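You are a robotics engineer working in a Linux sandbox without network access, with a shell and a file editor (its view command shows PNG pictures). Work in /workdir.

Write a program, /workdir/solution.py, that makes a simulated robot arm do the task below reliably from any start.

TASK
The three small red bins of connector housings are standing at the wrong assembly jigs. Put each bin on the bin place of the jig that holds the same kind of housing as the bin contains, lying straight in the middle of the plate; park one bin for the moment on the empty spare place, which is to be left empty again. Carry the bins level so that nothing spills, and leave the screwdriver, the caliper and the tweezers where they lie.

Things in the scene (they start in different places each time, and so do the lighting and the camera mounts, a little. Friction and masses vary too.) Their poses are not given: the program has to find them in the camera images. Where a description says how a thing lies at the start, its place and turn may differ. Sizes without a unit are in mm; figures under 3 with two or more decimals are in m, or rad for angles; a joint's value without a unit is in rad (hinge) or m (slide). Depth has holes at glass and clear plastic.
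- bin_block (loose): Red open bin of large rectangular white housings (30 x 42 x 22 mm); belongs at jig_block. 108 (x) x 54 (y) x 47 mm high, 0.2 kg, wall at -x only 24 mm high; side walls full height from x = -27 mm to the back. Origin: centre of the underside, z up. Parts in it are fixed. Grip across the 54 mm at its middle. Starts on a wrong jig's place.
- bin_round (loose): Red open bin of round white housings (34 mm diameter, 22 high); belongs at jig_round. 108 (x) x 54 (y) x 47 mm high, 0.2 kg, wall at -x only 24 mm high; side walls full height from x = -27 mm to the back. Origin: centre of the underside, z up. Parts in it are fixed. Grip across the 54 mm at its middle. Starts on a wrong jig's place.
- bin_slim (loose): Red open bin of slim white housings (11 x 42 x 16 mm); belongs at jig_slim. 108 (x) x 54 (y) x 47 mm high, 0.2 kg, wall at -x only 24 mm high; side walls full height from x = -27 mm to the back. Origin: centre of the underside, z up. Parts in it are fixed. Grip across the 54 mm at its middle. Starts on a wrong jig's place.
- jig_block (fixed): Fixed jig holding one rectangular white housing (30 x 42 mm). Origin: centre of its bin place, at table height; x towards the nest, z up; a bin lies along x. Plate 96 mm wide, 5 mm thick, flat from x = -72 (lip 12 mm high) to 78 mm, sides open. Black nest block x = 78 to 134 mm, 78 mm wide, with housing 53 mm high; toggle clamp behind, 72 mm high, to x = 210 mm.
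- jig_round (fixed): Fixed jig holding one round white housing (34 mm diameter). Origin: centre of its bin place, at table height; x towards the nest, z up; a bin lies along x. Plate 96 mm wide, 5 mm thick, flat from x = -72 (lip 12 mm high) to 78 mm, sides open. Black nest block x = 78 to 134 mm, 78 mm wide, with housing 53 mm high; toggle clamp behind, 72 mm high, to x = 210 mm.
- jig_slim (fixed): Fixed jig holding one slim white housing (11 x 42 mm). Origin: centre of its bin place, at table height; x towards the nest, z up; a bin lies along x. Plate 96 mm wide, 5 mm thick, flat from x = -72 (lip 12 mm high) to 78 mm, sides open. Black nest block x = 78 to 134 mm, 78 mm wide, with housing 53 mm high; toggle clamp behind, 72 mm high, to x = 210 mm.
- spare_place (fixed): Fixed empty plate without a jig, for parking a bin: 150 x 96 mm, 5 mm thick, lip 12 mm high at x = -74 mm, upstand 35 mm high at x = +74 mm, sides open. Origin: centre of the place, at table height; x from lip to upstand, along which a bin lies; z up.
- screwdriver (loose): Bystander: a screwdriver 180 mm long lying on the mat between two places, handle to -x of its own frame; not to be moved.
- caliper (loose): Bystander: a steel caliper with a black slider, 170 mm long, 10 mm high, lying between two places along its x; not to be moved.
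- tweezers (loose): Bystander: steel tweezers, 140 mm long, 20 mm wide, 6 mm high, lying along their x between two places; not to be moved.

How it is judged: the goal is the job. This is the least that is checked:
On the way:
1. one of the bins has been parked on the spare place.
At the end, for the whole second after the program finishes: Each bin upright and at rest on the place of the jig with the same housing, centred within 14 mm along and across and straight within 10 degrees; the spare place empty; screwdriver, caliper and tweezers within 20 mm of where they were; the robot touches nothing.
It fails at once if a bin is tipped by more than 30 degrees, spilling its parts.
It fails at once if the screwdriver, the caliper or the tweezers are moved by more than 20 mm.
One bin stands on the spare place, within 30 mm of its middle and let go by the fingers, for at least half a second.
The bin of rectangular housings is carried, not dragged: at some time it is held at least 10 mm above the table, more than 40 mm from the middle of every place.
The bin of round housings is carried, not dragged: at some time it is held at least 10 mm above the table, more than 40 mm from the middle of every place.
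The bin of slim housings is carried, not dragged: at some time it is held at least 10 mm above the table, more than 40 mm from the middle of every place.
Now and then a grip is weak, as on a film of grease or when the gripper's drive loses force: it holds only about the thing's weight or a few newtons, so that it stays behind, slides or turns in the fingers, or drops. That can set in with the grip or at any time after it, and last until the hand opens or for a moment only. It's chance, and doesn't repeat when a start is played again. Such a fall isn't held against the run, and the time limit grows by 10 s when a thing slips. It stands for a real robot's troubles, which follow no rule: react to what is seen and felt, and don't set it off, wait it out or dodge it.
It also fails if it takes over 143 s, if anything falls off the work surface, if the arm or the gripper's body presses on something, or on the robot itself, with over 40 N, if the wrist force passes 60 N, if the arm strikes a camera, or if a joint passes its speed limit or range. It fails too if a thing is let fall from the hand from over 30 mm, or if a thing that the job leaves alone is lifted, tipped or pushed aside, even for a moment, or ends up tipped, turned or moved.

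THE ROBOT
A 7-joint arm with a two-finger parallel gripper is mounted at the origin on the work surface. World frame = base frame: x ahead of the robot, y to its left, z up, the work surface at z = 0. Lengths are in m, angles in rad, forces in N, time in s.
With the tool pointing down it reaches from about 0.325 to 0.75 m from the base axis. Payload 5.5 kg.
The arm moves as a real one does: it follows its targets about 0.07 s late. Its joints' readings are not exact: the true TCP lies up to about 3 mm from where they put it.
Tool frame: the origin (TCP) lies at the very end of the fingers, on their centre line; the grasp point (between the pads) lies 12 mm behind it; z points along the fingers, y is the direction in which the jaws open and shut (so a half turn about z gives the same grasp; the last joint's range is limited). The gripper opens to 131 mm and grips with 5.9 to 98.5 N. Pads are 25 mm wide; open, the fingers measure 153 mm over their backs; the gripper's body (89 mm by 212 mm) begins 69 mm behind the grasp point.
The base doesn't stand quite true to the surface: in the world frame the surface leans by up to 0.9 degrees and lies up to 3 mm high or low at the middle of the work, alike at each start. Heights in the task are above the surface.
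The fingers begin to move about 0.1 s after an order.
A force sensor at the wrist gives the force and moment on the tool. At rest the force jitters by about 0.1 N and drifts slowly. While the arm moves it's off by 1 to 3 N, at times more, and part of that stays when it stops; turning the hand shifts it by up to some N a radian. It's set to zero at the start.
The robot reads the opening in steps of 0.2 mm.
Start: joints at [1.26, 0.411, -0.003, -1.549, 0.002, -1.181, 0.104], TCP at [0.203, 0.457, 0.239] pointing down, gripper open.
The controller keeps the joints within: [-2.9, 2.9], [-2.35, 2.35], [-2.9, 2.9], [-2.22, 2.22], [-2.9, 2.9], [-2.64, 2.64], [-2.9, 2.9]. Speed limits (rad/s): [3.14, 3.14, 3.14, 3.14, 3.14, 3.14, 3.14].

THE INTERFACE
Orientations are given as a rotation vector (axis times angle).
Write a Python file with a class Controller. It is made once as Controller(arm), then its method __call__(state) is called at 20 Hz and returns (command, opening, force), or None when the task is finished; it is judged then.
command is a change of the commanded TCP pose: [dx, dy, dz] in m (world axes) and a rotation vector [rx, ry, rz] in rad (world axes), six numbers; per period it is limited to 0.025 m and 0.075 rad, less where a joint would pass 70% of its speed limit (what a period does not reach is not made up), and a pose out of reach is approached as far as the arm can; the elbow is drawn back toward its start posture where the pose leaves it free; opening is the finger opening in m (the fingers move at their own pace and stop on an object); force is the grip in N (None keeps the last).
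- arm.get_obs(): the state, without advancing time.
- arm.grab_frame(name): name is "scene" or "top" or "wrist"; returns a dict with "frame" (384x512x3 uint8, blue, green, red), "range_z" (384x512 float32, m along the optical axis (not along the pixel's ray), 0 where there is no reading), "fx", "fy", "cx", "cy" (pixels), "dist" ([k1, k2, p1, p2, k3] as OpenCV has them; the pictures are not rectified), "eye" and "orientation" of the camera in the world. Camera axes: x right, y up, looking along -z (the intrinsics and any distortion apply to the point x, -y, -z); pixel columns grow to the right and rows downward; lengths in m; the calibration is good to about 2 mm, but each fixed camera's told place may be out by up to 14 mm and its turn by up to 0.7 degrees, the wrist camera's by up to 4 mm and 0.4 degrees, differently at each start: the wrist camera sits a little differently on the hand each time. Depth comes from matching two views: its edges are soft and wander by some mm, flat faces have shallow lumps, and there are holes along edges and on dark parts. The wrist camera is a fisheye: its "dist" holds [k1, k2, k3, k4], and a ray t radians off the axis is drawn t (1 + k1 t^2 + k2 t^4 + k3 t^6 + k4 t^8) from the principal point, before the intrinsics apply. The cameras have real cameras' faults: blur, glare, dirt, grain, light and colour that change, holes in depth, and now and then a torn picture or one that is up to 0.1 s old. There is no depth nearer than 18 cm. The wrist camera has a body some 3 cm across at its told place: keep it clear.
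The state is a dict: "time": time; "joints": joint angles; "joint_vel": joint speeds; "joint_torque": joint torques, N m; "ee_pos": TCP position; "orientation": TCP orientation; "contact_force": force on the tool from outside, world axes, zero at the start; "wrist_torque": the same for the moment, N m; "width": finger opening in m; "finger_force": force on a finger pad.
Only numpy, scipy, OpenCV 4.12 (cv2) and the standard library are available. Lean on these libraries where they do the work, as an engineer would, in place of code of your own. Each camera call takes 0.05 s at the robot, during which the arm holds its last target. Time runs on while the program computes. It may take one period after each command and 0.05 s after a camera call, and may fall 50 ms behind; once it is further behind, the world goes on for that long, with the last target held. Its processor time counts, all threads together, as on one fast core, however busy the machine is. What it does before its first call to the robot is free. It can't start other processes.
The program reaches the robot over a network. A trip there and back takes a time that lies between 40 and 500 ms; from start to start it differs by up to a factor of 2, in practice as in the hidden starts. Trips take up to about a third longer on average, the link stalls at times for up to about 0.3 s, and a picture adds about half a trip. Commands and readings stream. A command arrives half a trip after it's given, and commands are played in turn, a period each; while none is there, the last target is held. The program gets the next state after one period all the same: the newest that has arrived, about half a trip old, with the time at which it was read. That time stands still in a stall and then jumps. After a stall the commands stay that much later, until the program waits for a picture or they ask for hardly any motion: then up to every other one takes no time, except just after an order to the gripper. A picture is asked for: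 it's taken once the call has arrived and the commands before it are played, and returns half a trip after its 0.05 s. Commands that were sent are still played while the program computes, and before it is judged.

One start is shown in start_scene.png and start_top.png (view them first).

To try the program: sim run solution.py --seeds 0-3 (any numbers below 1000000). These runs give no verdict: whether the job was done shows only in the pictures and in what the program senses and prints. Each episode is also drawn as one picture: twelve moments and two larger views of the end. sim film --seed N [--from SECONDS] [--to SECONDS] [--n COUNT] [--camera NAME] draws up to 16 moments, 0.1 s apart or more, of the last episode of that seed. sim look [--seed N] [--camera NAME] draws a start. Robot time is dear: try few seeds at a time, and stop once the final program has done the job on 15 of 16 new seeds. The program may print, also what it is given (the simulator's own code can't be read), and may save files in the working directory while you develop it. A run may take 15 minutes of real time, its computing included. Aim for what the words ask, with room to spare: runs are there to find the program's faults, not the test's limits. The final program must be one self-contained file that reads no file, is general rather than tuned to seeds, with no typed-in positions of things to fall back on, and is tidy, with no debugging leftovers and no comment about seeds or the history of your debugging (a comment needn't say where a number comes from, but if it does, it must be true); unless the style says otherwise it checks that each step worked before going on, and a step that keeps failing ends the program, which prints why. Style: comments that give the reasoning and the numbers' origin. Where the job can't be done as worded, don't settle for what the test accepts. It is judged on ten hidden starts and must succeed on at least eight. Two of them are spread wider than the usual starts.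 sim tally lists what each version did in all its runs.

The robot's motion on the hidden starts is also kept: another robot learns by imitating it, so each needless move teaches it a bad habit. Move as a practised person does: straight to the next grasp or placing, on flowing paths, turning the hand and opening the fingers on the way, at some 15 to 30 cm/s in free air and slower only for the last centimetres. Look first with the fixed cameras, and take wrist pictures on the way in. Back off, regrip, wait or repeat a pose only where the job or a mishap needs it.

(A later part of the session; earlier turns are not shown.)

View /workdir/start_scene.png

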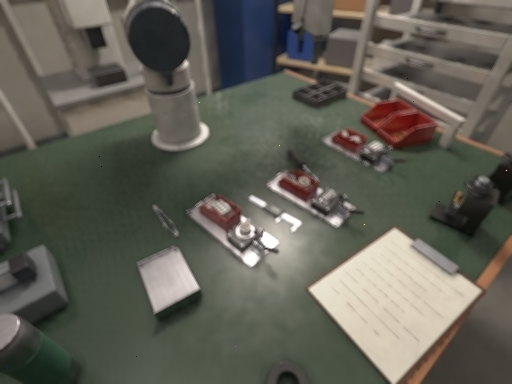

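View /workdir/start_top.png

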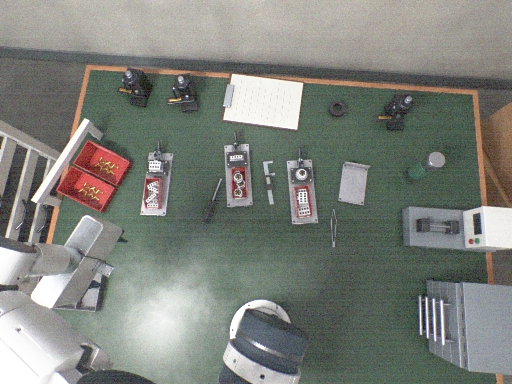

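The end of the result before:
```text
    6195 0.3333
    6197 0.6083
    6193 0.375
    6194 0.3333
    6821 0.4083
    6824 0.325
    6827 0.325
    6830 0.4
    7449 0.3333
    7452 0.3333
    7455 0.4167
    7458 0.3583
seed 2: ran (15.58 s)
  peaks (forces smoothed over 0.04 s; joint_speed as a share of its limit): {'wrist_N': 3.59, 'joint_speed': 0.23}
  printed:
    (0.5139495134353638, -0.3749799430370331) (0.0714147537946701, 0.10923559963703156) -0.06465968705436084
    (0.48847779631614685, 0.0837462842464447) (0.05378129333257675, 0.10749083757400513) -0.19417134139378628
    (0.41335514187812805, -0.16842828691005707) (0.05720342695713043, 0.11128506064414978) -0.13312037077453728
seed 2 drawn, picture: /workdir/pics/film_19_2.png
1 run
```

```bash
cd /workdir; cat > per.py <<'E'
import itertools

import cv2
import numpy as np
from scipy.spatial import cKDTree
from scipy.spatial.transform import Rotation

MM = 1e-3
KINDS = ("block", "round", "slim")

# Footprints (x0, x1, y0, y1) in each thing's own frame, in mm, from the task
# sheet; the two ends of a jig's plate were measured in wrist pictures.
BIN = (-54, 54, -27, 27)
JIG_PLATE = (-75, 175, -48, 48)
NEST = (78, 134, -39, 39)
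CLAMP = (134, 210, -12, 12)
SPARE = (-75, 75, -48, 48)


def turn(yaw):
    c, s = np.cos(yaw), np.sin(yaw)
    return np.array([[c, -s], [s, c]])


def to_local(pose, xy):
    """World points in the frame of a pose (x, y, yaw), in mm."""
    return (xy - pose[:2]) @ turn(pose[2]) / MM


def to_world(pose, local):
    return np.asarray(local) * MM @ turn(pose[2]).T + pose[:2]


def grown(rect, margin):
    return (rect[0] - margin, rect[1] + margin, rect[2] - margin, rect[3] + margin)


def inside(uv, rect):
    u, v = uv[..., 0], uv[..., 1]
    return (u > rect[0]) & (u < rect[1]) & (v > rect[2]) & (v < rect[3])


class View:
    """One picture as coloured world points with heights above the table."""

    rays = {}

    def __init__(self, name, picture):
        stride = 2 if name == "wrist" else 1
        if name not in View.rays:
            View.rays[name] = self.pixel_rays(picture, stride)
        depth = picture["range_z"][::stride, ::stride].ravel()
        seen = depth > 0
        axes = Rotation.from_rotvec(picture["orientation"]).as_matrix()
        xyz = (View.rays[name][seen] * depth[seen, None]) @ axes.T + picture["eye"]
        radius = np.hypot(xyz[:, 0], xyz[:, 1])
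        near = (radius > 0.2) & (radius < 1.0) & (xyz[:, 0] > 0) & (abs(xyz[:, 2]) < 0.2)
        self.xyz = xyz[near]
        self.xy = self.xyz[:, :2]
        self.bgr = picture["frame"][::stride, ::stride].reshape(-1, 3)[seen][near].astype(float)
        self.plane = self.fit_table(radius[near])
        self.height = (self.xyz[:, 2] - self.table(self.xy)) / MM

    @staticmethod
    def pixel_rays(picture, stride):
        rows, cols = picture["range_z"].shape
        grid = np.dstack(np.meshgrid(np.arange(0.0, cols, stride), np.arange(0.0, rows, stride)))
        matrix = np.array([[picture["fx"], 0, picture["cx"]], [0, picture["fy"], picture["cy"]], [0, 0, 1]])
        dist = np.asarray(picture["dist"], float)
        undistort = cv2.fisheye.undistortPoints if len(dist) == 4 else cv2.undistortPoints
        flat = undistort(grid.reshape(-1, 1, 2), matrix, dist).reshape(-1, 2)
        return np.c_[flat[:, 0], -flat[:, 1], -np.ones(len(flat))]

    def fit_table(self, radius):
        points = self.xyz[(radius < 0.85) & (abs(self.xyz[:, 2]) < 0.04)][::7]
        design, z = np.c_[points[:, :2], np.ones(len(points))], points[:, 2]
        keep = abs(z - np.percentile(z, 35)) < 0.012
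        for _ in range(8):
            plane = np.linalg.lstsq(design[keep], z[keep], rcond=None)[0]
            error = z - design @ plane
            centre = np.median(error[keep])
            keep = abs(error - centre) < 3 * np.median(abs(error[keep] - centre))
        return plane

    def table(self, xy):
        return xy @ self.plane[:2] + self.plane[2]

    def above(self, level, softness):
        """Each point's vote, -1 to 1, on being higher than a level in mm."""
        return np.clip((self.height - level) / softness, -1, 1)

    def redness(self):
        blue, green, red = self.bgr.T
        return np.clip(((red - np.maximum(green, blue)) / (red + 20) - 0.04) / 0.15, 0, 1)


class BoxSums:
    """Sums of point values over a rectangle, for all shifts of a pose at once."""

    def __init__(self, xy, values, pose, span, extent, cell):
        self.cell = cell
        self.steps = np.round(np.broadcast_to(span, 2) / cell).astype(int)
        self.pad = int(extent / cell) + 1
        shape = 2 * (self.steps + self.pad)
        index = np.floor(to_local(pose, xy) / cell).astype(int) + self.steps + self.pad
        keep = (index[:, 0] >= 0) & (index[:, 0] < shape[0]) & (index[:, 1] >= 0) & (index[:, 1] < shape[1])
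        flat = index[keep, 0] * shape[1] + index[keep, 1]
        weights = {name: value[keep] for name, value in values.items()}
        weights["count"] = np.ones(len(flat))
        self.tables = {name: cv2.integral(np.bincount(flat, weight, shape.prod()).reshape(shape).astype(float))
                       for name, weight in weights.items()}

    def sum(self, name, rect):
        x0, x1, y0, y1 = (self.pad + round(edge / self.cell) for edge in rect)
        nx, ny = 2 * self.steps + 1
        table = self.tables[name]
        return (table[x1:x1 + nx, y1:y1 + ny] - table[x0:x0 + nx, y1:y1 + ny]
                - table[x1:x1 + nx, y0:y0 + ny] + table[x0:x0 + nx, y0:y0 + ny])

    def mean(self, name, rect):
        return self.sum(name, rect) / (self.sum("count", rect) + 1)

    def rim(self, name, rect, near, far):
        """Mean over the band from near to far mm outside the rectangle."""
        total, count = (self.sum(n, grown(rect, far)) - self.sum(n, grown(rect, near)) for n in (name, "count"))
        return total / (count + 1)


def search(xy, values, score, pose, span, degrees, cell, extent=230, count=1):
    """The best-scoring poses within span mm of a pose, at the given turns.

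    Returns a list of (pose, score), no two nearer than a plate's width.
    """
    reach = (np.max(span) + extent) * MM * 1.2
    near = (abs(xy[:, 0] - pose[0]) < reach) & (abs(xy[:, 1] - pose[1]) < reach)
    xy, values = xy[near], {name: value[near] for name, value in values.items()}
    found = []
    for yaw in pose[2] + np.radians(degrees):
        turned = np.r_[pose[:2], yaw]
        sums = BoxSums(xy, values, turned, span, extent, cell)
        scores = score(sums)
        for _ in range(count):
            i, j = np.unravel_index(scores.argmax(), scores.shape)
            found.append((np.r_[to_world(turned, ((i, j) - sums.steps) * cell), yaw], scores[i, j]))
            r = int(96 / cell)
            scores[max(i - r, 0):i + r, max(j - r, 0):j + r] = -np.inf
    best = []
    for candidate, value in sorted(found, key=lambda entry: -entry[1]):
        if all(np.linalg.norm(candidate[:2] - other[:2]) > 96 * MM for other, _ in best):
            best.append((candidate, value))
    return best[:count]


def overview_jigs(view):
    values = {"high": np.clip(view.height / 25, -0.3, 1) - 2 * (view.height > 95), "red": view.redness()}

    def score(sums):
        flanks = sums.mean("high", (-70, 200, 52, 70)) + sums.mean("high", (-70, 200, -70, -52))
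        return (sums.mean("high", NEST) + sums.mean("high", (-50, 50, -30, 30)) + sums.mean("high", CLAMP)
                - sums.mean("high", (145, 200, 24, 50)) / 2 - sums.mean("high", (145, 200, -50, -24)) / 2
                - sums.mean("high", (-100, -70, -40, 40)) - flanks
                + 2 * np.minimum(sums.mean("red", grown(BIN, 8)), 0.3) - 2 * sums.mean("red", NEST))

    return search(view.xy, values, score, np.array([0.5, 0, 0]), (320, 600), np.arange(-42, 43, 7), 7, count=5)


def plate_values(view):
    blue, green, red = view.bgr.T
    return {"light": np.log(view.bgr.mean(1) + 10), "green": (green - (red + blue) / 2) / (green + 10)}


def outline(sums, rect):
    """How much a rectangle is lighter and less green than the mat on every side."""
    x0, x1, y0, y1 = rect
    sides = [((x0, x1, y0, y0 + 8), (x0, x1, y0 - 8, y0)), ((x0, x1, y1 - 8, y1), (x0, x1, y1, y1 + 8)),
             ((x0, x0 + 8, y0, y1), (x0 - 8, x0, y0, y1)), ((x1 - 8, x1, y0, y1), (x1, x1 + 8, y0, y1))]
    steps = [sums.mean("light", a) - sums.mean("light", b) + 3 * (sums.mean("green", b) - sums.mean("green", a))
             for a, b in sides]
    return sum(np.tanh(step / 0.4) for step in steps) / 4


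def overview_spare(view, jigs):
    free = np.ones(len(view.xy), bool)
    for jig in jigs:
        free &= ~inside(to_local(jig, view.xy), (-80, 215, -52, 52))
    values = dict(plate_values(view), height=np.clip(view.height, -10, 40))
    values = {name: value[free] for name, value in values.items()}

    def score(sums):
        upstand = sums.mean("height", (68, 80, -44, 44)) - np.maximum(
            sums.mean("height", (44, 60, -44, 44)), sums.mean("height", (88, 104, -44, 44)))
        floor = sums.mean("height", (-60, 60, -44, 44))
        return outline(sums, SPARE) + np.clip(upstand / 10, -1, 1) - np.maximum(abs(floor - 5) - 5, 0) / 5

    rough = search(view.xy[free], values, score, np.array([0.5, 0, 0]), (280, 560), np.arange(-42, 43, 6), 4, 110, 2)
    print([r[1].round(2) for r in rough])
    return search(view.xy[free], values, score, rough[0][0], 8, np.arange(-5, 5.1, 1), 2, 110)[0]
E
cat > t1.py <<'E'
from per import *
import pickle,glob,time,g
np.set_printoptions(suppress=True,linewidth=200,precision=3)
ims=[]
for p in sorted(glob.glob('d/c*.pkl')):
    f=pickle.load(open(p,'rb'))['top'][0]
    t=time.process_time();v=View('top',f);t1=time.process_time();J=overview_jigs(v);t2=time.process_time();S=overview_spare(v,[j for j,_ in J[:3]]);t3=time.process_time()
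    print(p,np.array([s for _,s in J]),S,np.diff([t,t1,t2,t3]),np.degrees([j[2] for j,_ in J[:3]]))
    im=cv2.resize(f['frame'],None,fx=2,fy=2)
    for pose,r in [(j,JIG_PLATE) for j,_ in J[:3]]+[(S[0],SPARE)]:
        q=to_world(pose,[(r[0],r[2]),(r[1],r[2]),(r[1],r[3]),(r[0],r[3])]);u,w=g.proj(f,np.c_[q,v.table(q)+.005])
        cv2.polylines(im,[(np.c_[u,w]*2+.5).round().astype('i4')],True,(0,255,255))
    ims.append(im[200:520,180:900])
while len(ims)%3: ims.append(ims[0]*0)
cv2.imwrite('a.png',np.vstack([np.hstack(ims[i:i+3]) for i in range(0,len(ims),3)]))
E
OMP_NUM_THREADS=1 OPENBLAS_NUM_THREADS=1 python3 t1.py
```

View /workdir/a.png

```text
[np.float64(1.75), np.float64(1.61)]
d/c0_872.pkl [3.164 3.078 3.047 1.882 1.601] (array([0.433, 0.333, 0.14 ]), np.float64(1.7712736914371783)) [0.049 0.054 0.12 ] [ 0. -7.  0.]
[np.float64(1.81), np.float64(1.53)]
d/c1_868.pkl [3.011 3.    2.986 2.021 1.859] (array([0.42 , 0.28 , 0.017]), np.float64(1.8688544173714994)) [0.021 0.052 0.126] [-7. -7. -7.]
[np.float64(1.69), np.float64(1.51)]
d/c2_870.pkl [3.008 3.005 2.921 1.883 1.802] (array([ 0.568, -0.408, -0.087]), np.float64(1.766950306846562)) [0.019 0.055 0.128] [7. 0. 0.]
[np.float64(1.8), np.float64(1.73)]
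d/c3_869.pkl [3.102 3.102 2.85  1.982 1.951] (array([ 0.523,  0.004, -0.122]), np.float64(1.8619548789540752)) [0.024 0.054 0.124] [-14.   7.  -7.]
[np.float64(1.94), np.float64(1.56)]
d/cc6193.pkl [2.982 2.876 2.873 2.229 1.975] (array([0.538, 0.253, 0.087]), np.float64(1.945971916127414)) [0.018 0.057 0.127] [ 0.  7. -7.]
[np.float64(1.95), np.float64(1.45)]
d/cc6194.pkl [3.237 3.    2.976 2.228 2.219] (array([ 0.418, -0.406,  0.035]), np.float64(1.9677146434426613)) [0.02  0.065 0.132] [ 0. -7.  7.]
[np.float64(1.89), np.float64(1.5)]
d/cc6195.pkl [3.232 2.947 2.901 2.341 2.026] (array([ 0.64 ,  0.084, -0.087]), np.float64(1.9065860157991326)) [0.024 0.057 0.13 ] [-7. -7.  0.]
[np.float64(1.92), np.float64(1.27)]
d/cc6197.pkl [3.166 3.059 2.718 2.176 1.78 ] (array([0.554, 0.018, 0.105]), np.float64(1.9247017462923262)) [0.019 0.052 0.131] [-7.  0. -7.]
[np.float64(1.77), np.float64(1.66)]
d/cc6821.pkl [3.15  3.044 2.846 1.99  1.914] (array([0.392, 0.394, 0.017]), np.float64(1.791862065794565)) [0.019 0.059 0.132] [ 7.  0. -7.]
[np.float64(1.9), np.float64(1.6)]
d/cc6824.pkl [3.197 3.054 2.971 2.046 1.803] (array([ 0.48 , -0.036,  0.052]), np.float64(1.9061584834119822)) [0.021 0.046 0.122] [  7.   7. -14.]
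[np.float64(1.86), np.float64(1.41)]
d/cc6827.pkl [3.008 3.007 2.895 1.949 1.855] (array([ 0.614, -0.374,  0.07 ]), np.float64(1.9302476489652118)) [0.021 0.056 0.117] [-7. -7.  7.]
[np.float64(1.6), np.float64(1.47)]
d/cc6830.pkl [3.014 2.808 2.776 2.232 1.912] (array([ 0.486, -0.283,  0.087]), np.float64(1.5999171773210397)) [0.018 0.048 0.114] [ -7.   0. -14.]
[np.float64(1.94), np.float64(1.34)]
d/cc7449.pkl [3.227 2.926 2.867 1.974 1.827] (array([ 0.526,  0.092, -0.017]), np.float64(1.9667062771226327)) [0.021 0.059 0.133] [-7.  0.  0.]
[np.float64(1.85), np.float64(1.36)]
d/cc7452.pkl [2.998 2.973 2.857 1.957 1.934] (array([ 0.582, -0.328, -0.052]), np.float64(1.8682986385648983)) [0.019 0.056 0.121] [-7. -7.  7.]
[np.float64(1.64), np.float64(1.32)]
d/cc7455.pkl [3.027 2.994 2.942 2.039 1.873] (array([ 0.562, -0.342, -0.035]), np.float64(1.7251886450425369)) [0.02  0.058 0.126] [-7.  7.  0.]
[np.float64(1.5), np.float64(1.41)]
d/cc7458.pkl [3.071 3.003 2.9   1.924 1.807] (array([ 0.789, -0.537,  0.017]), np.float64(1.5768987446784593)) [0.022 0.054 0.125] [ 0. -7.  7.]
```

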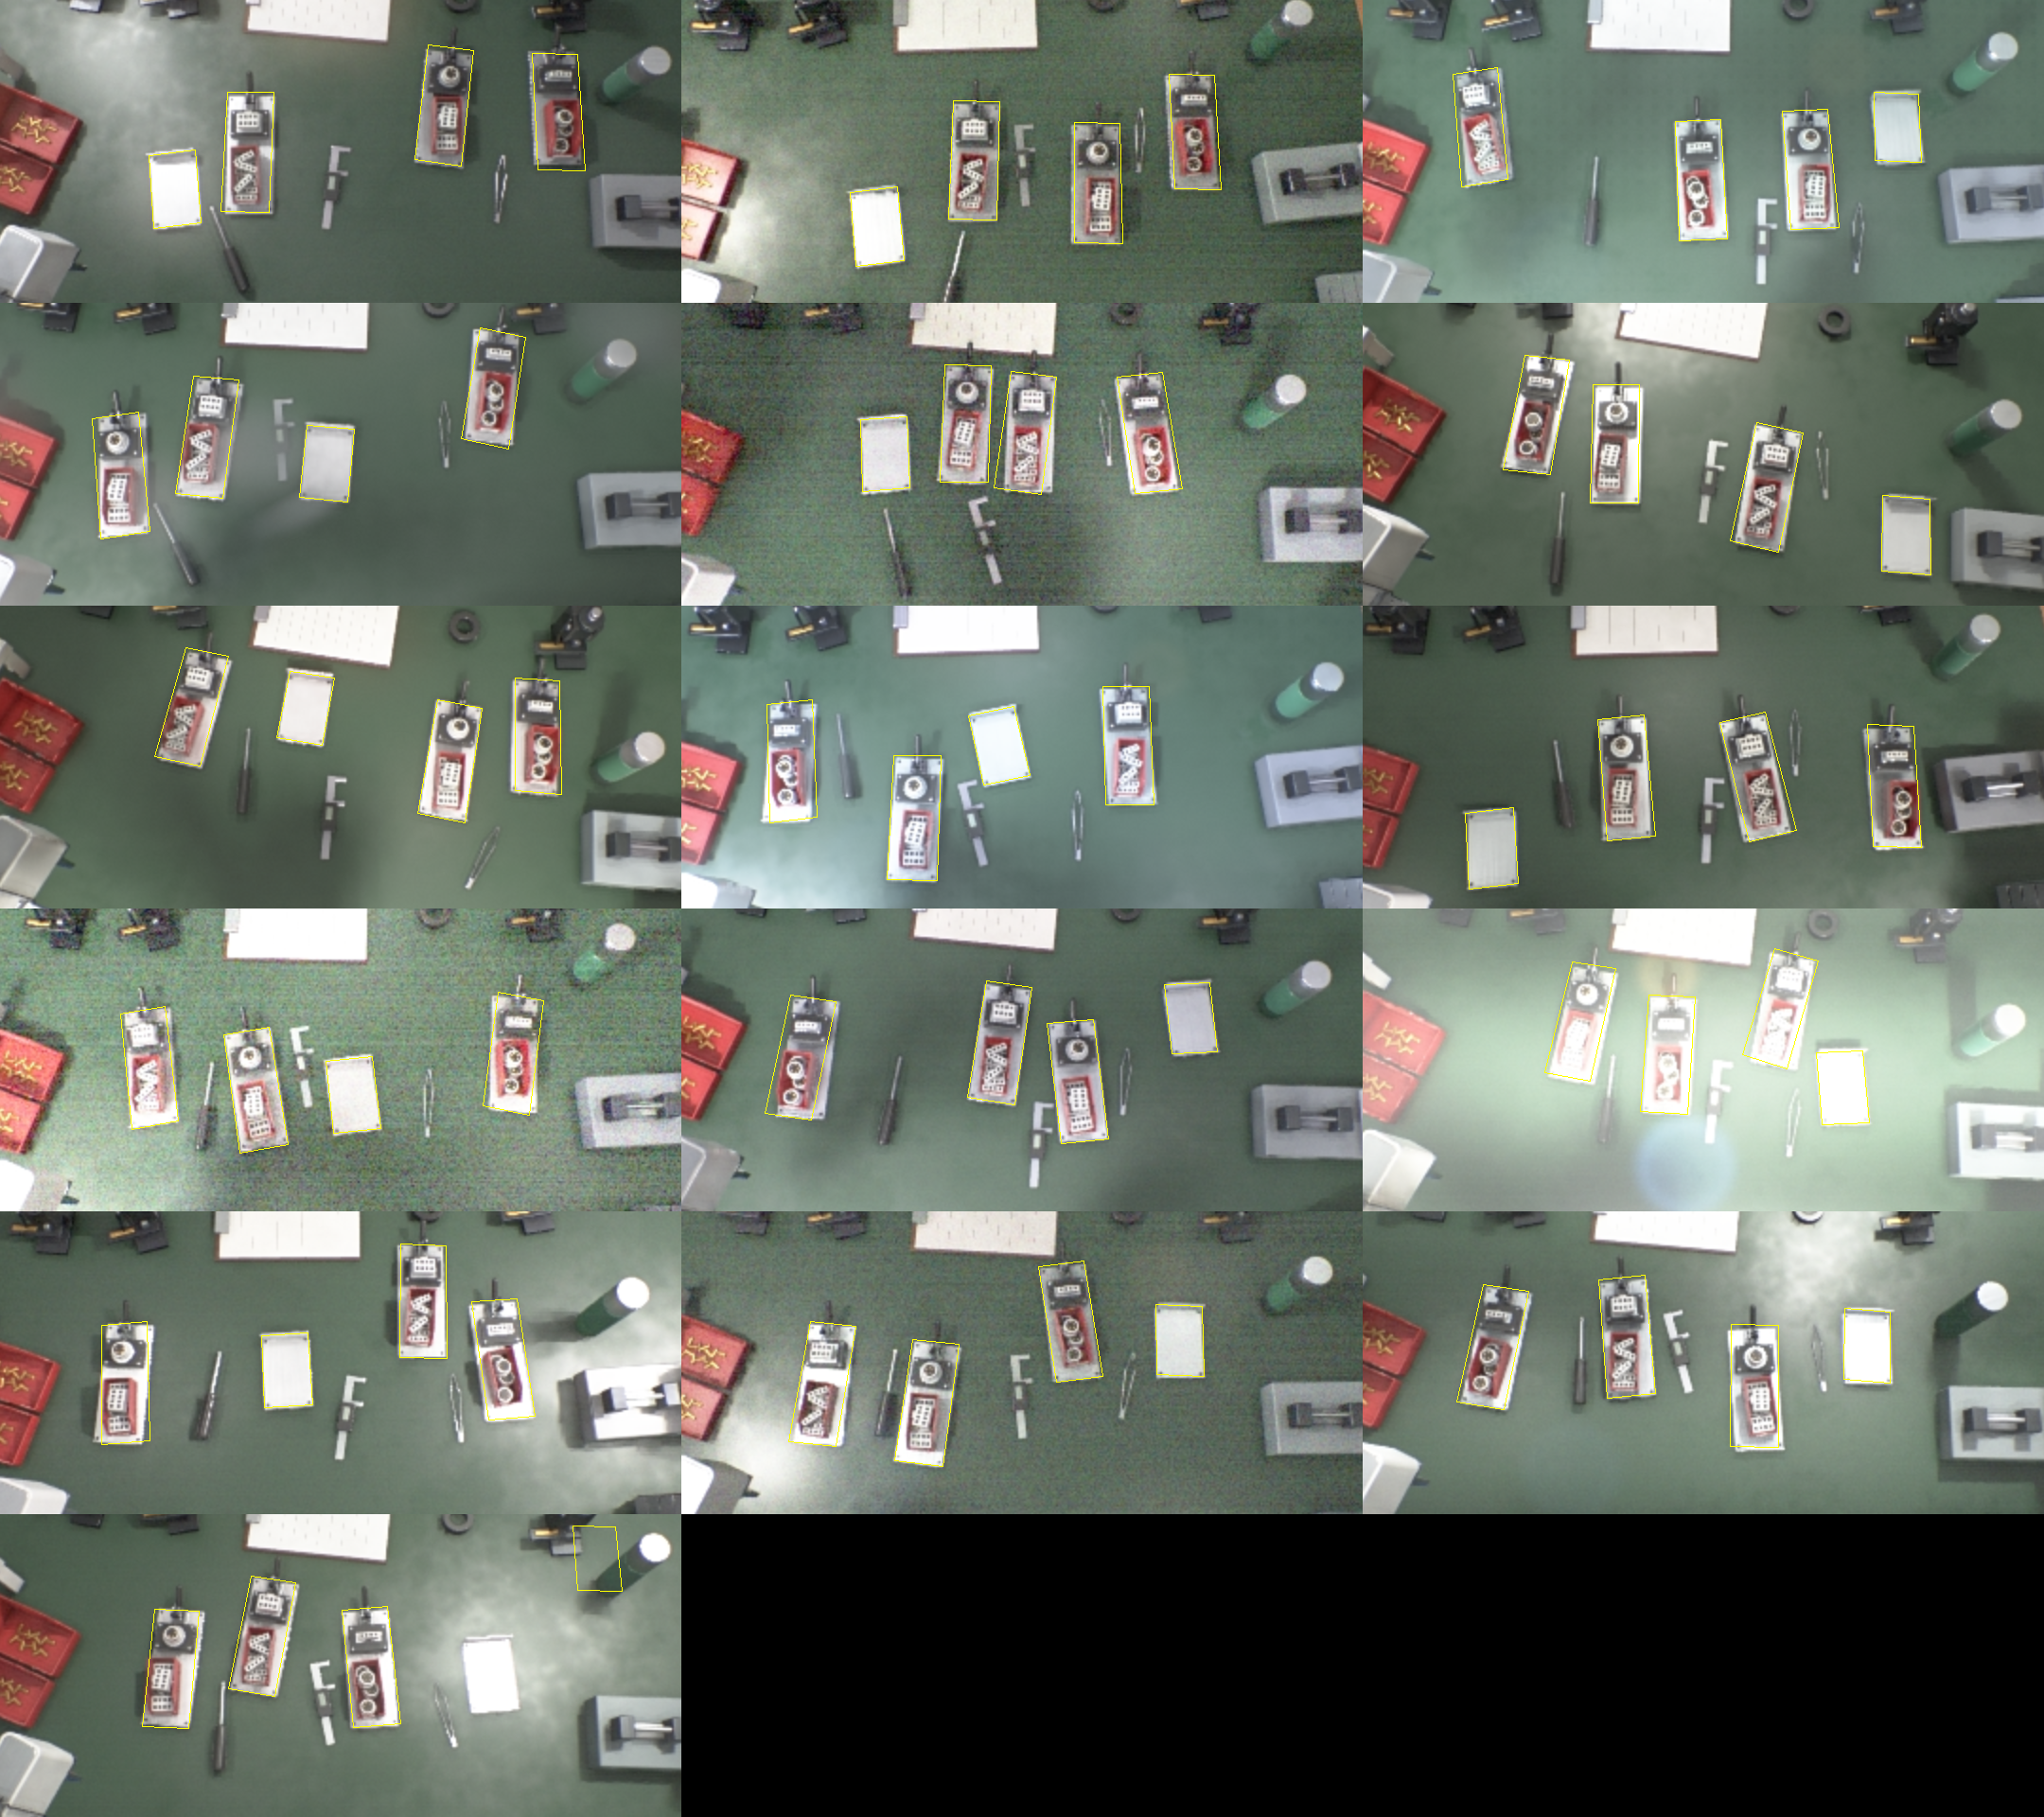

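```bash
cd /workdir; python3 - <<'E'
s=open('per.py').read()
i=s.index("def overview_spare")
s=s[:i]+'''def overview_spare(view, jigs):
    free = np.hypot(*view.xy.T) < 0.9
    for jig in jigs:
        free &= ~inside(to_local(jig, view.xy), (-80, 215, -50, 50))
    values = dict(plate_values(view), height=np.clip(view.height, -10, 40), tall=view.height > 22)
    values = {name: value[free] for name, value in values.items()}

    def score(sums):
        upstand = sums.mean("height", (68, 80, -44, 44)) - np.maximum(
            sums.mean("height", (44, 60, -44, 44)), sums.mean("height", (88, 104, -44, 44)))
        floor = (-70, 60, -44, 44)
        unseen = np.maximum(1 - sums.sum("count", floor) / 500, 0)
        grey = sums.rim("green", SPARE, 4, 20) - sums.mean("green", floor)
        return (outline(sums, SPARE) + np.clip(upstand / 20, -0.5, 0.5) + np.clip(5 * grey, -0.5, 0.5)
                - 5 * sums.mean("tall", floor) - 3 * unseen)

    rough = search(view.xy[free], values, score, np.array([0.5, 0, 0]), (260, 560), np.arange(-42, 43, 6), 4, 110, 2)
    print([float(r[1].round(2)) for r in rough])
    return search(view.xy[free], values, score, rough[0][0], 8, np.arange(-5, 5.1, 1), 2, 110)[0]


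def refine_jig(view, pose):
    values = dict(plate_values(view), high=view.above(18, 10))

    def score(sums):
        return outline(sums, JIG_PLATE) + sums.mean("high", NEST)

    return search(view.xy, values, score, pose, 14, np.arange(-8, 8.1, 1), 2, 190)[0]


def fit(xy, values, score, pose, span, degrees, extent):
    pose, _ = search(xy, values, score, pose, span, np.arange(-degrees, degrees + 1, 3), 3, extent)[0]
    return search(xy, values, score, pose, 5, np.arange(-2.25, 2.3, 0.75), 1, extent)[0]


def fit_jig(view, pose, span):
    values = {"plate": view.above(2.5, 1.5), "nest": view.above(19, 8)}

    def score(sums):
        return sums.sum("plate", JIG_PLATE) + sums.sum("nest", NEST)

    return fit(view.xy, values, score, pose, span, 6, 180)[0]


def fit_bin(view, pose, span, degrees, jigs):
    keep = view.height < 90
    for jig in jigs:
        keep &= ~inside(to_local(jig, view.xy), (75, 215, -45, 45))
    vote = view.above(18, 4)[keep]
    values = {"high": np.maximum(vote, 0), "low": np.maximum(-vote, 0)}

    def score(sums):
        walls = sums.sum("low", BIN) - sums.sum("low", grown(BIN, -4))
        return sums.sum("high", BIN) - walls

    return fit(view.xy[keep], values, score, pose, span, degrees, 60)[0]
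'''
open('per.py','w').write(s)
E
cat > t1.py <<'E'
from per import *
import pickle,glob,time,g
np.set_printoptions(suppress=True,linewidth=200,precision=3)
ims=[];D=[]
for p in sorted(glob.glob('d/c*.pkl')):
    f=pickle.load(open(p,'rb'))['top'][0]
    v=View('top',f);J=[refine_jig(v,j)[0] for j,_ in overview_jigs(v)[:3]];S=overview_spare(v,J)
    B=[fit_bin(v,j,18,9,J) for j in J]
    print(p,S[0],[np.r_[to_local(j,b[:2]),np.degrees(b[2]-j[2])].round() for j,b in zip(J,B)])
    row=[]
    for j,b in zip(J,B):
        X,Y=np.meshgrid(np.arange(150,-80,-1.),np.arange(55,-55,-1.),indexing='ij')
        q=to_world(j,np.dstack([X,Y]));u,w=g.proj(f,np.dstack([q,v.table(q)+.048]))
        im=cv2.remap(f['frame'],u,w,cv2.INTER_CUBIC)
        r=BIN;c=to_local(j,to_world(b,[(r[0],r[2]),(r[1],r[2]),(r[1],r[3]),(r[0],r[3])]))
        cv2.polylines(im,[np.c_[55-c[:,1],150-c[:,0]].round().astype('i4')],True,(0,255,255))
        row.append(im)
    ims.append(np.hstack(row+[row[0][:,:10]*0]));D.append((p,J,B,S))
pickle.dump(D,open('D.pkl','wb'))
cv2.imwrite('a.png',cv2.resize(np.vstack([np.hstack(ims[i:i+4]) for i in range(0,len(ims),4)]),None,fx=1.4,fy=1.4))
log,pics=pickle.load(open(glob.glob('d/s*.pkl')[0],'rb'))
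ims=[]
for tag,c,f,st,st2,p in pics[1:]:
    t=time.process_time();v=View('wrist',f);j=fit_jig(v,np.array([.49,.083,0]),40);b=fit_bin(v,j,18,9,[j])
    print(tag,j*[1e3,1e3,57.3],b*[1e3,1e3,57.3],v.table(j[:2]).round(4),f['eye'][1].round(4),p[1].round(4),time.process_time()-t)
E
export OMP_NUM_THREADS=1 OPENBLAS_NUM_THREADS=1; python3 t1.py
```

View /workdir/a.png

```text
[1.53, 1.45]
d/c0_872.pkl [ 0.521  0.603 -0.401] [array([4., 6., 1.]), array([ 9., -3.,  7.]), array([-0., -3., -3.])]
[1.86, 0.99]
d/c1_868.pkl [0.42  0.28  0.017] [array([ 1.,  7., -6.]), array([ 3., -6.,  2.]), array([13.,  4.,  8.])]
[1.72, 1.09]
d/c2_870.pkl [ 0.568 -0.408 -0.035] [array([ 4., -2.,  2.]), array([7., 8., 4.]), array([-0., -4., -4.])]
[1.78, 1.15]
d/c3_869.pkl [ 0.524  0.001 -0.07 ] [array([10.,  2.,  1.]), array([-0., -3., -8.]), array([13., 11., -1.])]
[1.94, 1.47]
d/cc6193.pkl [0.538 0.253 0.087] [array([12., -2., -5.]), array([-2., -0.,  5.]), array([-2.,  4.,  2.])]
[1.95, 1.43]
d/cc6194.pkl [ 0.418 -0.406  0.035] [array([ 8., -5., -8.]), array([3., 4., 2.]), array([ 6.,  7., -7.])]
[1.89, 1.29]
d/cc6195.pkl [ 0.64   0.084 -0.087] [array([ 1.,  9., -2.]), array([-0.,  1.,  8.]), array([11., -7.,  2.])]
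[1.91, 1.16]
d/cc6197.pkl [0.555 0.016 0.122] [array([ 0.,  7., -2.]), array([14., -5.,  7.]), array([ 6., -9.,  3.])]
[1.87, 1.62]
d/cc6821.pkl [0.392 0.394 0.017] [array([ 2., -3.,  0.]), array([ 8.,  2., -3.]), array([ 6., -5.,  1.])]
[1.91, 1.17]
d/cc6824.pkl [ 0.48  -0.036  0.07 ] [array([ 4.,  1., -4.]), array([1., 4., 5.]), array([16.,  8., 10.])]
[1.88, 1.24]
d/cc6827.pkl [ 0.614 -0.374  0.087] [array([3., 3., 6.]), array([ 3.,  6., -7.]), array([-3.,  7.,  4.])]
[1.5, 1.41]
d/cc6830.pkl [ 0.486 -0.283  0.087] [array([ 9.,  3., -5.]), array([6., 0., 3.]), array([ 1.,  3., -3.])]
[1.94, 1.12]
d/cc7449.pkl [ 0.526  0.092 -0.017] [array([10.,  6., -1.]), array([-1., -4.,  4.]), array([11.,  6.,  5.])]
[1.73, 0.99]
d/cc7452.pkl [ 0.582 -0.326 -0.052] [array([-4.,  1., -8.]), array([11., -1.,  4.]), array([20., -4.,  8.])]
[1.42, 0.97]
d/cc7455.pkl [ 0.562 -0.342 -0.035] [array([10., -2., -5.]), array([-1.,  9., -5.]), array([15., -4., -3.])]
[1.26, 1.13]
d/cc7458.pkl [ 0.518  0.614 -0.489] [array([ 1., 10.,  5.]), array([-0.,  1.,  5.]), array([7., 7., 4.])]
still [472.033  74.82   -6.75 ] [468.399  71.386  -9.751] -0.0034 -0.2233 -0.2084 0.022097385999999553
moving [472.151  75.813  -6.75 ] [468.763  73.35  -11.251] -0.0033 -0.216 -0.1874 0.019895043
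moving [472.149  75.8    -7.501] [469.393  72.189  -9.001] -0.0032 -0.1929 -0.1664 0.020034222999999685
moving [471.288  76.922  -7.501] [471.445  77.91   -9.001] -0.0031 -0.172 -0.1454 0.02095107400000007
moving [471.288  76.922  -7.501] [471.627  78.894 -12.001] -0.0031 -0.1512 -0.1244 0.02106721499999953
moving [472.149  75.8    -7.501] [471.715  78.945 -11.251] -0.003 -0.1479 -0.1454 0.021288174999999576
moving [472.28   76.792  -7.501] [471.449  77.936  -9.001] -0.0031 -0.1689 -0.1664 0.02081996400000019
moving [472.149  75.8    -7.501] [470.243  72.144 -13.501] -0.0032 -0.1899 -0.1874 0.02015457300000012
moving [472.151  75.813  -6.75 ] [467.454  65.111  -4.5  ] -0.0033 -0.2109 -0.2084 0.01913226200000029
moving [472.151  75.813  -6.75 ] [468.948  69.222 -12.001] -0.0033 -0.215 -0.1874 0.01966480299999951
moving [472.151  75.813  -6.75 ] [470.798  72.9    -8.251] -0.0032 -0.1921 -0.1664 0.020183852999999807
moving [472.28   76.792  -7.501] [471.464  77.947  -9.751] -0.0031 -0.1699 -0.1454 0.02093203400000032
moving [470.165  76.048  -6.75 ] [470.827  78.974 -12.001] -0.003 -0.1508 -0.1244 0.022140376000000295
moving [472.28   76.792  -7.501] [472.002  79.917 -12.001] -0.003 -0.1479 -0.1454 0.02233378599999991
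moving [471.158  75.931  -6.75 ] [471.509  77.9    -9.001] -0.0031 -0.1692 -0.1664 0.02284471599999982
moving [472.28   76.792  -7.501] [470.433  72.023  -9.001] -0.0032 -0.1907 -0.1874 0.019352002000000645
moving [472.151  75.813  -6.75 ] [468.647  68.026  -4.5  ] -0.0032 -0.2113 -0.2084 0.018940621999999685
moving [472.28   76.792  -7.501] [469.51   71.078  -9.001] -0.0032 -0.1996 -0.1874 0.018857090999999215
moving [472.151  75.813  -6.75 ] [469.809  73.043  -8.251] -0.0032 -0.1926 -0.1664 0.019441052000000347
moving [471.288  76.922  -7.501] [471.458  77.908  -9.751] -0.0031 -0.1708 -0.1454 0.01978142299999952
moving [471.158  75.931  -7.501] [471.858  78.848 -12.001] -0.003 -0.1509 -0.1244 0.020607303999999438
moving [472.28   76.792  -7.501] [472.014  79.968 -12.751] -0.003 -0.1492 -0.1454 0.020186362999999652
moving [472.28   76.792  -7.501] [471.449  77.936  -9.001] -0.0031 -0.1717 -0.1664 0.019680063000000025
moving [472.151  75.813  -6.75 ] [468.676  72.197  -8.251] -0.0032 -0.1905 -0.1874 0.019255311999999414
moving [473.141  75.67   -7.501] [468.915  69.334 -10.501] -0.0032 -0.2113 -0.2084 0.0180938700000004
moving [472.151  75.813  -6.75 ] [466.969  62.906  -1.5  ] -0.0033 -0.2149 -0.1874 0.019809523000000162
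moving [472.151  75.813  -6.75 ] [470.506  73.069 -10.501] -0.0032 -0.1912 -0.1664 0.01958890199999974
moving [471.158  75.931  -6.75 ] [470.539  78.08  -10.501] -0.003 -0.1715 -0.1454 0.020696963999999873
moving [471.288  76.922  -7.501] [470.803  79.069 -12.001] -0.003 -0.1511 -0.1244 0.021062323999999855
moving [471.158  75.931  -6.75 ] [471.05   80.043 -12.001] -0.003 -0.1489 -0.1454 0.021026274000000456
moving [472.28   76.792  -7.501] [471.464  77.947  -9.751] -0.0031 -0.1714 -0.1664 0.020772884000000325
moving [472.151  75.813  -6.75 ] [470.51   72.01   -8.251] -0.0031 -0.1906 -0.1874 0.02012792399999963
moving [472.151  75.813  -6.75 ] [467.472  65.017  -6.   ] -0.0032 -0.2115 -0.2084 0.01897391199999987
```

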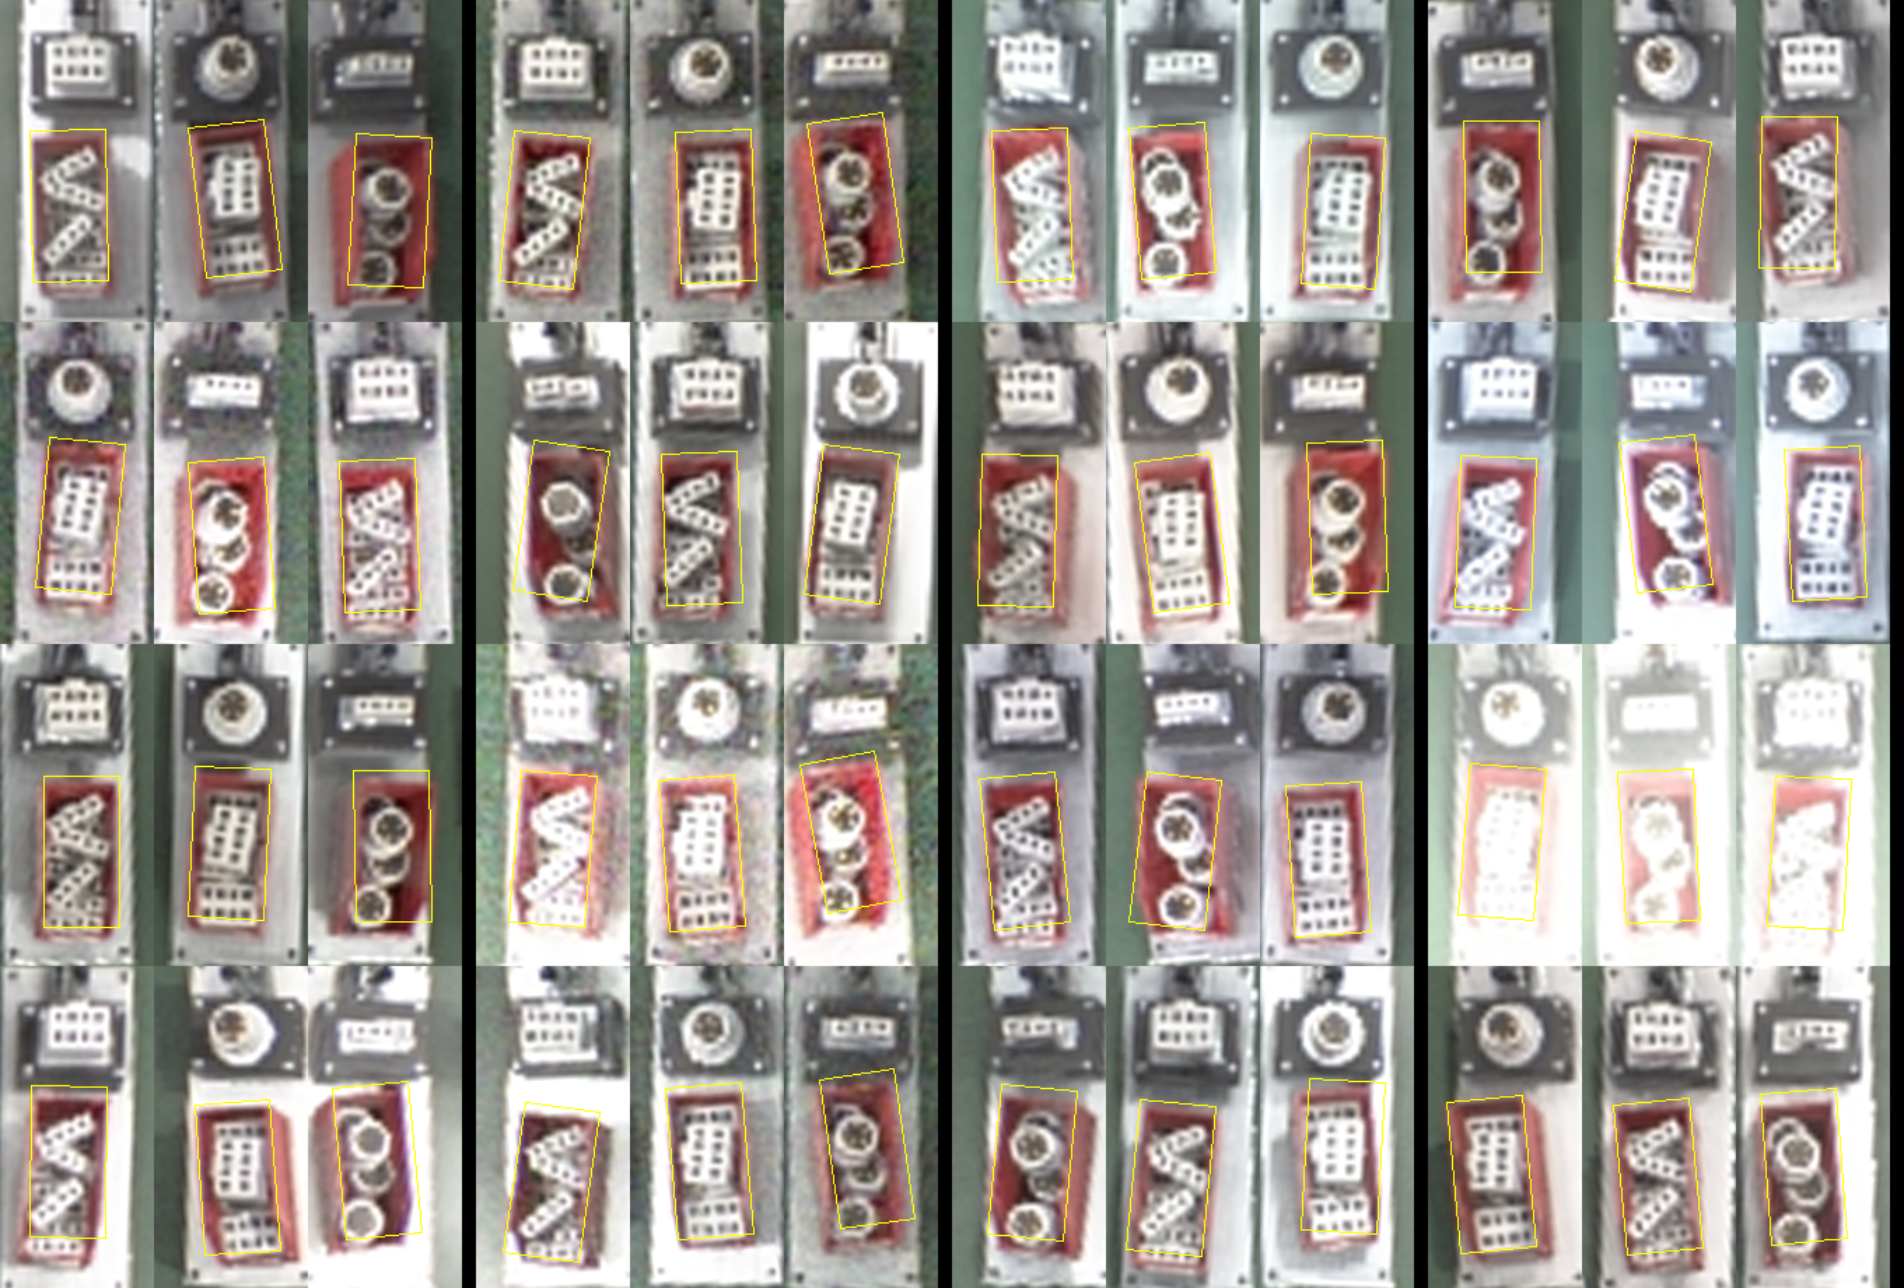

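```bash
cd /workdir; cat > t2.py <<'E'
from per import *
import pickle,glob,time,g
np.set_printoptions(suppress=True,linewidth=200,precision=3)
def plot(v,j,b=None):
    uv=to_local(j,v.xy);m=inside(uv,(-90,190,-60,60));uv=uv[m];h=v.height[m]
    o=np.argsort(h);uv=uv[o];h=h[o]
    col=cv2.applyColorMap(np.clip(h/60*255,0,255).astype('u1')[:,None],cv2.COLORMAP_JET)[:,0]
    im=np.zeros((840+200,360,3),'u1')
    for (x,y),z,c in zip(uv,h,col):
        cv2.circle(im,(int((60-y)*3),int((190-x)*3)),1,c.tolist(),-1)
        if -20<x<45: cv2.circle(im,(int((60-y)*3),int(1030-z*3)),0,c.tolist(),-1)
    for pose,r in [(j,JIG_PLATE),(j,NEST)]+([(b,BIN)] if b is not None else []):
        c=to_local(j,to_world(pose,[(r[0],r[2]),(r[1],r[2]),(r[1],r[3]),(r[0],r[3])]))
        cv2.polylines(im,[(np.c_[60-c[:,1],190-c[:,0]]*3).round().astype('i4')],True,(255,255,255))
    return im
if __name__=='__main__':
  ims=[]
  log,pics=pickle.load(open(glob.glob('d/e*.pkl')[0],'rb'))
  for i,p0 in [(1,(.575,.26,-.2)),(3,(.575,.26,-.2)),(7,(.63,-.335,-.15)),(8,(.63,-.335,-.15)),(10,None)]:
    v=View('wrist',pics[i][2])
    if p0: j=fit_jig(v,np.array(p0),40);b=fit_bin(v,j,18,9,[j])
    print(j,b);ims.append(plot(v,j,b))
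  cv2.imwrite('a.png',np.hstack(ims))
E
python3 t2.py
```

View /workdir/a.png

```text
[ 0.529  0.247 -0.148] [ 0.53   0.256 -0.108]
[ 0.529  0.249 -0.148] [ 0.532  0.256 -0.108]
[ 0.621 -0.334 -0.15 ] [ 0.626 -0.331 -0.163]
[ 0.621 -0.335 -0.15 ] [ 0.625 -0.333 -0.176]
[ 0.621 -0.335 -0.15 ] [ 0.625 -0.333 -0.176]
```

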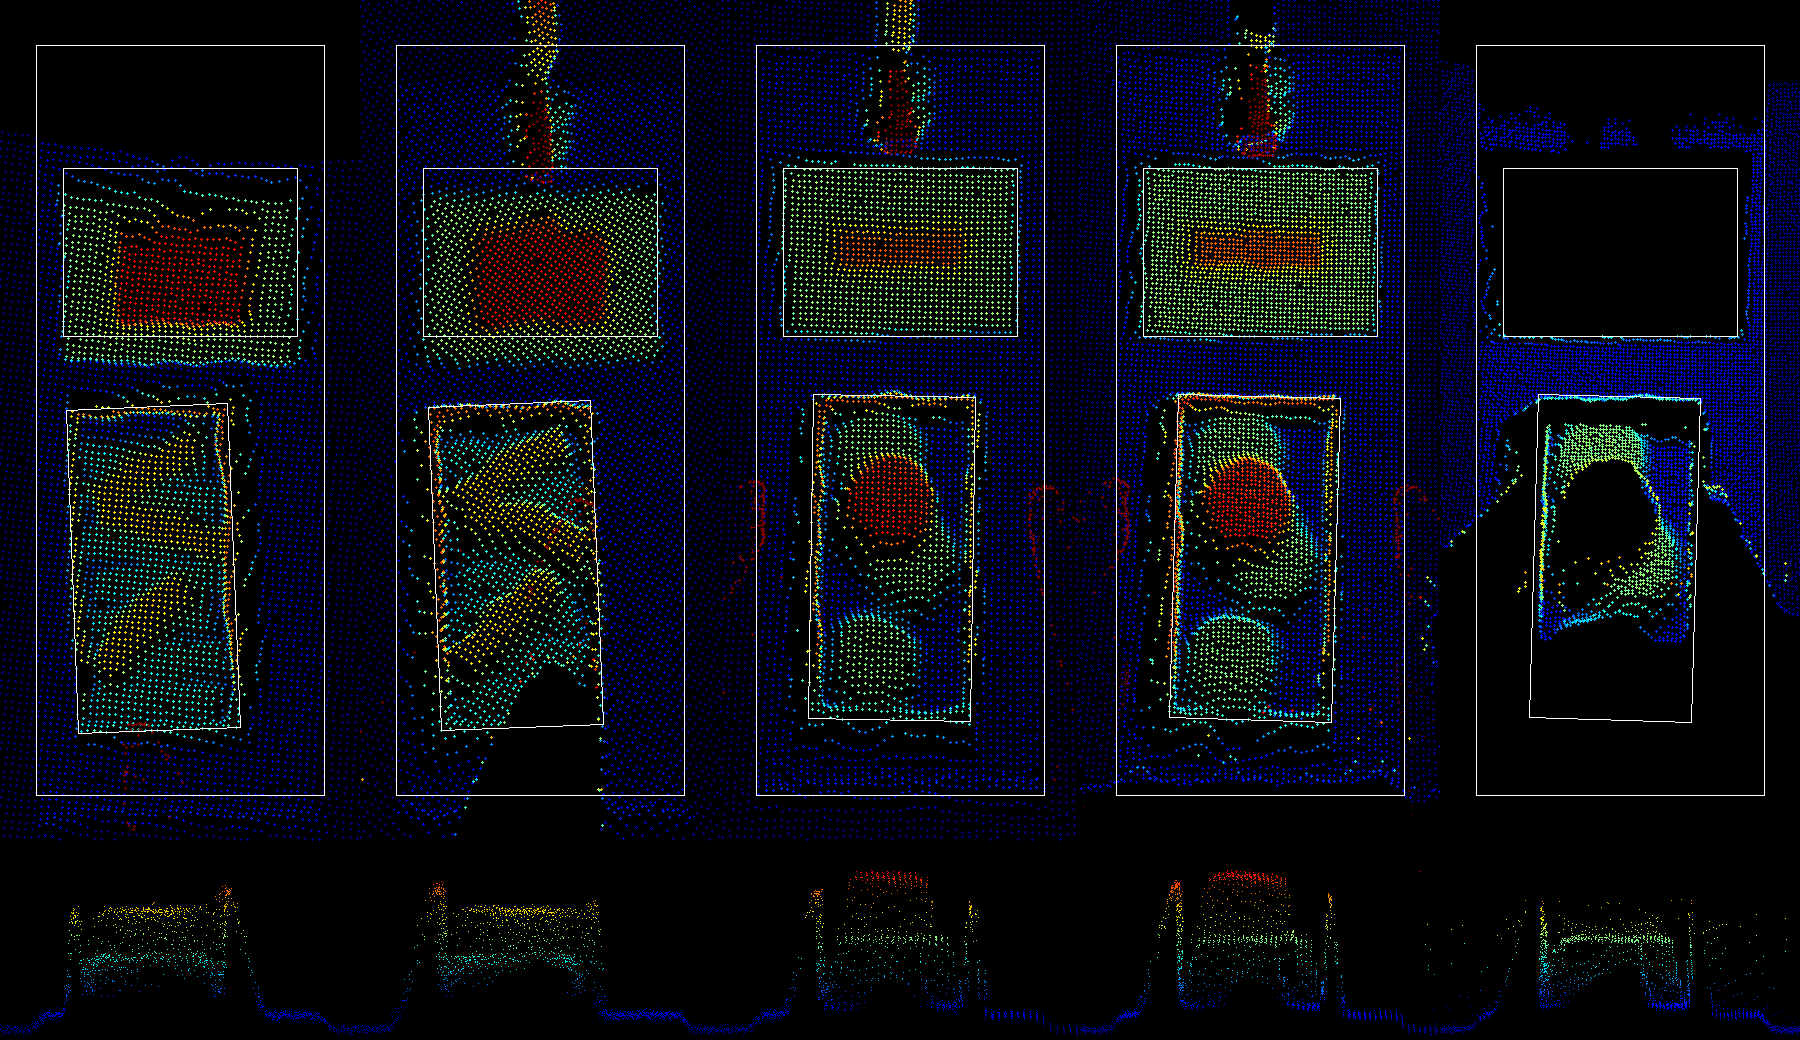

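```bash
cd /workdir; python3 - <<'E'
s=open('per.py').read()
s=s.replace('''        walls = sums.sum("low", BIN) - sums.sum("low", grown(BIN, -4))
        return sums.sum("high", BIN) - walls
''','''        return (sums.sum("high", grown(BIN, 1)) - 0.7 * sums.sum("high", grown(BIN, -4))
                - sums.sum("low", BIN) + sums.sum("low", grown(BIN, -4)))
''')
open('per.py','w').write(s)
E
cat > t3.py <<'E'
from per import *
import pickle,glob,time,g
np.set_printoptions(suppress=True,linewidth=200,precision=2)
log,pics=pickle.load(open(glob.glob('d/s*.pkl')[0],'rb'))
A=[]
for tag,c,f,st,st2,p in pics[1:]:
    v=View('wrist',f);j=fit_jig(v,np.array([.49,.083,0]),40);b=fit_bin(v,j,18,9,[j]);A.append(b*[1e3,1e3,57.3])
print(np.mean(A,0),np.std(A,0),np.ptp(A,axis=0))
L='BRS BRS BSR SRB RSB SBR BRS BSR BRS BRS BSR RSB BRS BRS SBR RBS'.split()
F={}
def feats(v,j):
    uv=to_local(j,v.xy); out=[]
    m=inside(uv,(82,130,-35,35)); q=uv[m]; L=v.bgr[m].mean(1); lo,hi=np.percentile(L,[20,92]); w=np.clip((L-lo)/(hi-lo)*2-.5,0,1)
    c=w@q/w.sum(); sd=np.sqrt(w@(q-c)**2/w.sum())
    h=v.height[m]; lo=np.percentile(h,30)
    out+=[w.mean(),*sd,np.mean(h[inside(q,(92,120,-20,20))])]
    m=inside(uv,(-40,48,-20,20)); r=v.redness()
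    b,g_,rr=v.bgr[m].T; rd=(rr-np.maximum(g_,b))/(rr+20)
    mm=inside(uv,grown(BIN,10)); b,g_,rr=v.bgr[mm].T; ref=np.percentile((rr-np.maximum(g_,b))/(rr+20),92)
    out+=[np.mean(v.height[m]),np.percentile(v.height[m],85),np.percentile(v.height[m],15),r[m].mean()]
    return out
for (p,J,B,S),l in zip(pickle.load(open('D.pkl','rb')),L):
  for k in range(2):
    v=View('top',pickle.load(open(p,'rb'))['top'][k])
    f=np.array([feats(v,j)[:4]+feats(v,fit_bin(v,j,15,9,J))[4:] for j in J]); f-=f.mean(0)
    for a,b in zip(l,f): F.setdefault(a,[]).append(b)
for a in F: print('jig',a,'\n',np.mean(F[a],0),'\n',np.std(F[a],0),'\n',np.min(F[a],0),'\n',np.max(F[a],0))
E
python3 t3.py
```

```text
[471.27  79.35 -11.96] [0.52 0.59 0.98] [2.   2.37 4.5 ]
jig B 
 [ 0.11  1.43 -0.01  5.63 -2.94 -6.71 -0.55 -0.06] 
 [0.03 0.47 0.32 1.43 0.8  0.78 1.32 0.04] 
 [ 0.05  0.44 -0.56  2.58 -4.58 -8.25 -3.   -0.15] 
 [ 0.17  2.66  0.54  8.39 -0.88 -4.46  2.92  0.03]
jig R 
 [-0.03  1.53 -1.51  0.02  5.45  6.63  4.89 -0.11] 
 [0.02 0.43 0.65 1.53 0.87 1.41 0.97 0.03] 
 [-0.07  0.56 -3.03 -3.47  3.74  4.34  3.01 -0.19] 
 [ 0.03  2.62 -0.63  2.72  7.19  8.97  6.85 -0.05]
jig S 
 [-0.08 -2.96  1.52 -5.64 -2.51  0.07 -4.34  0.17] 
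 [0.02 0.51 0.67 1.21 1.3  1.65 1.81 0.04] 
 [-0.11 -3.94  0.48 -8.17 -6.17 -2.58 -9.38  0.1 ] 
 [-0.02 -1.62  3.17 -3.46 -0.23  2.84 -0.96  0.26]
```

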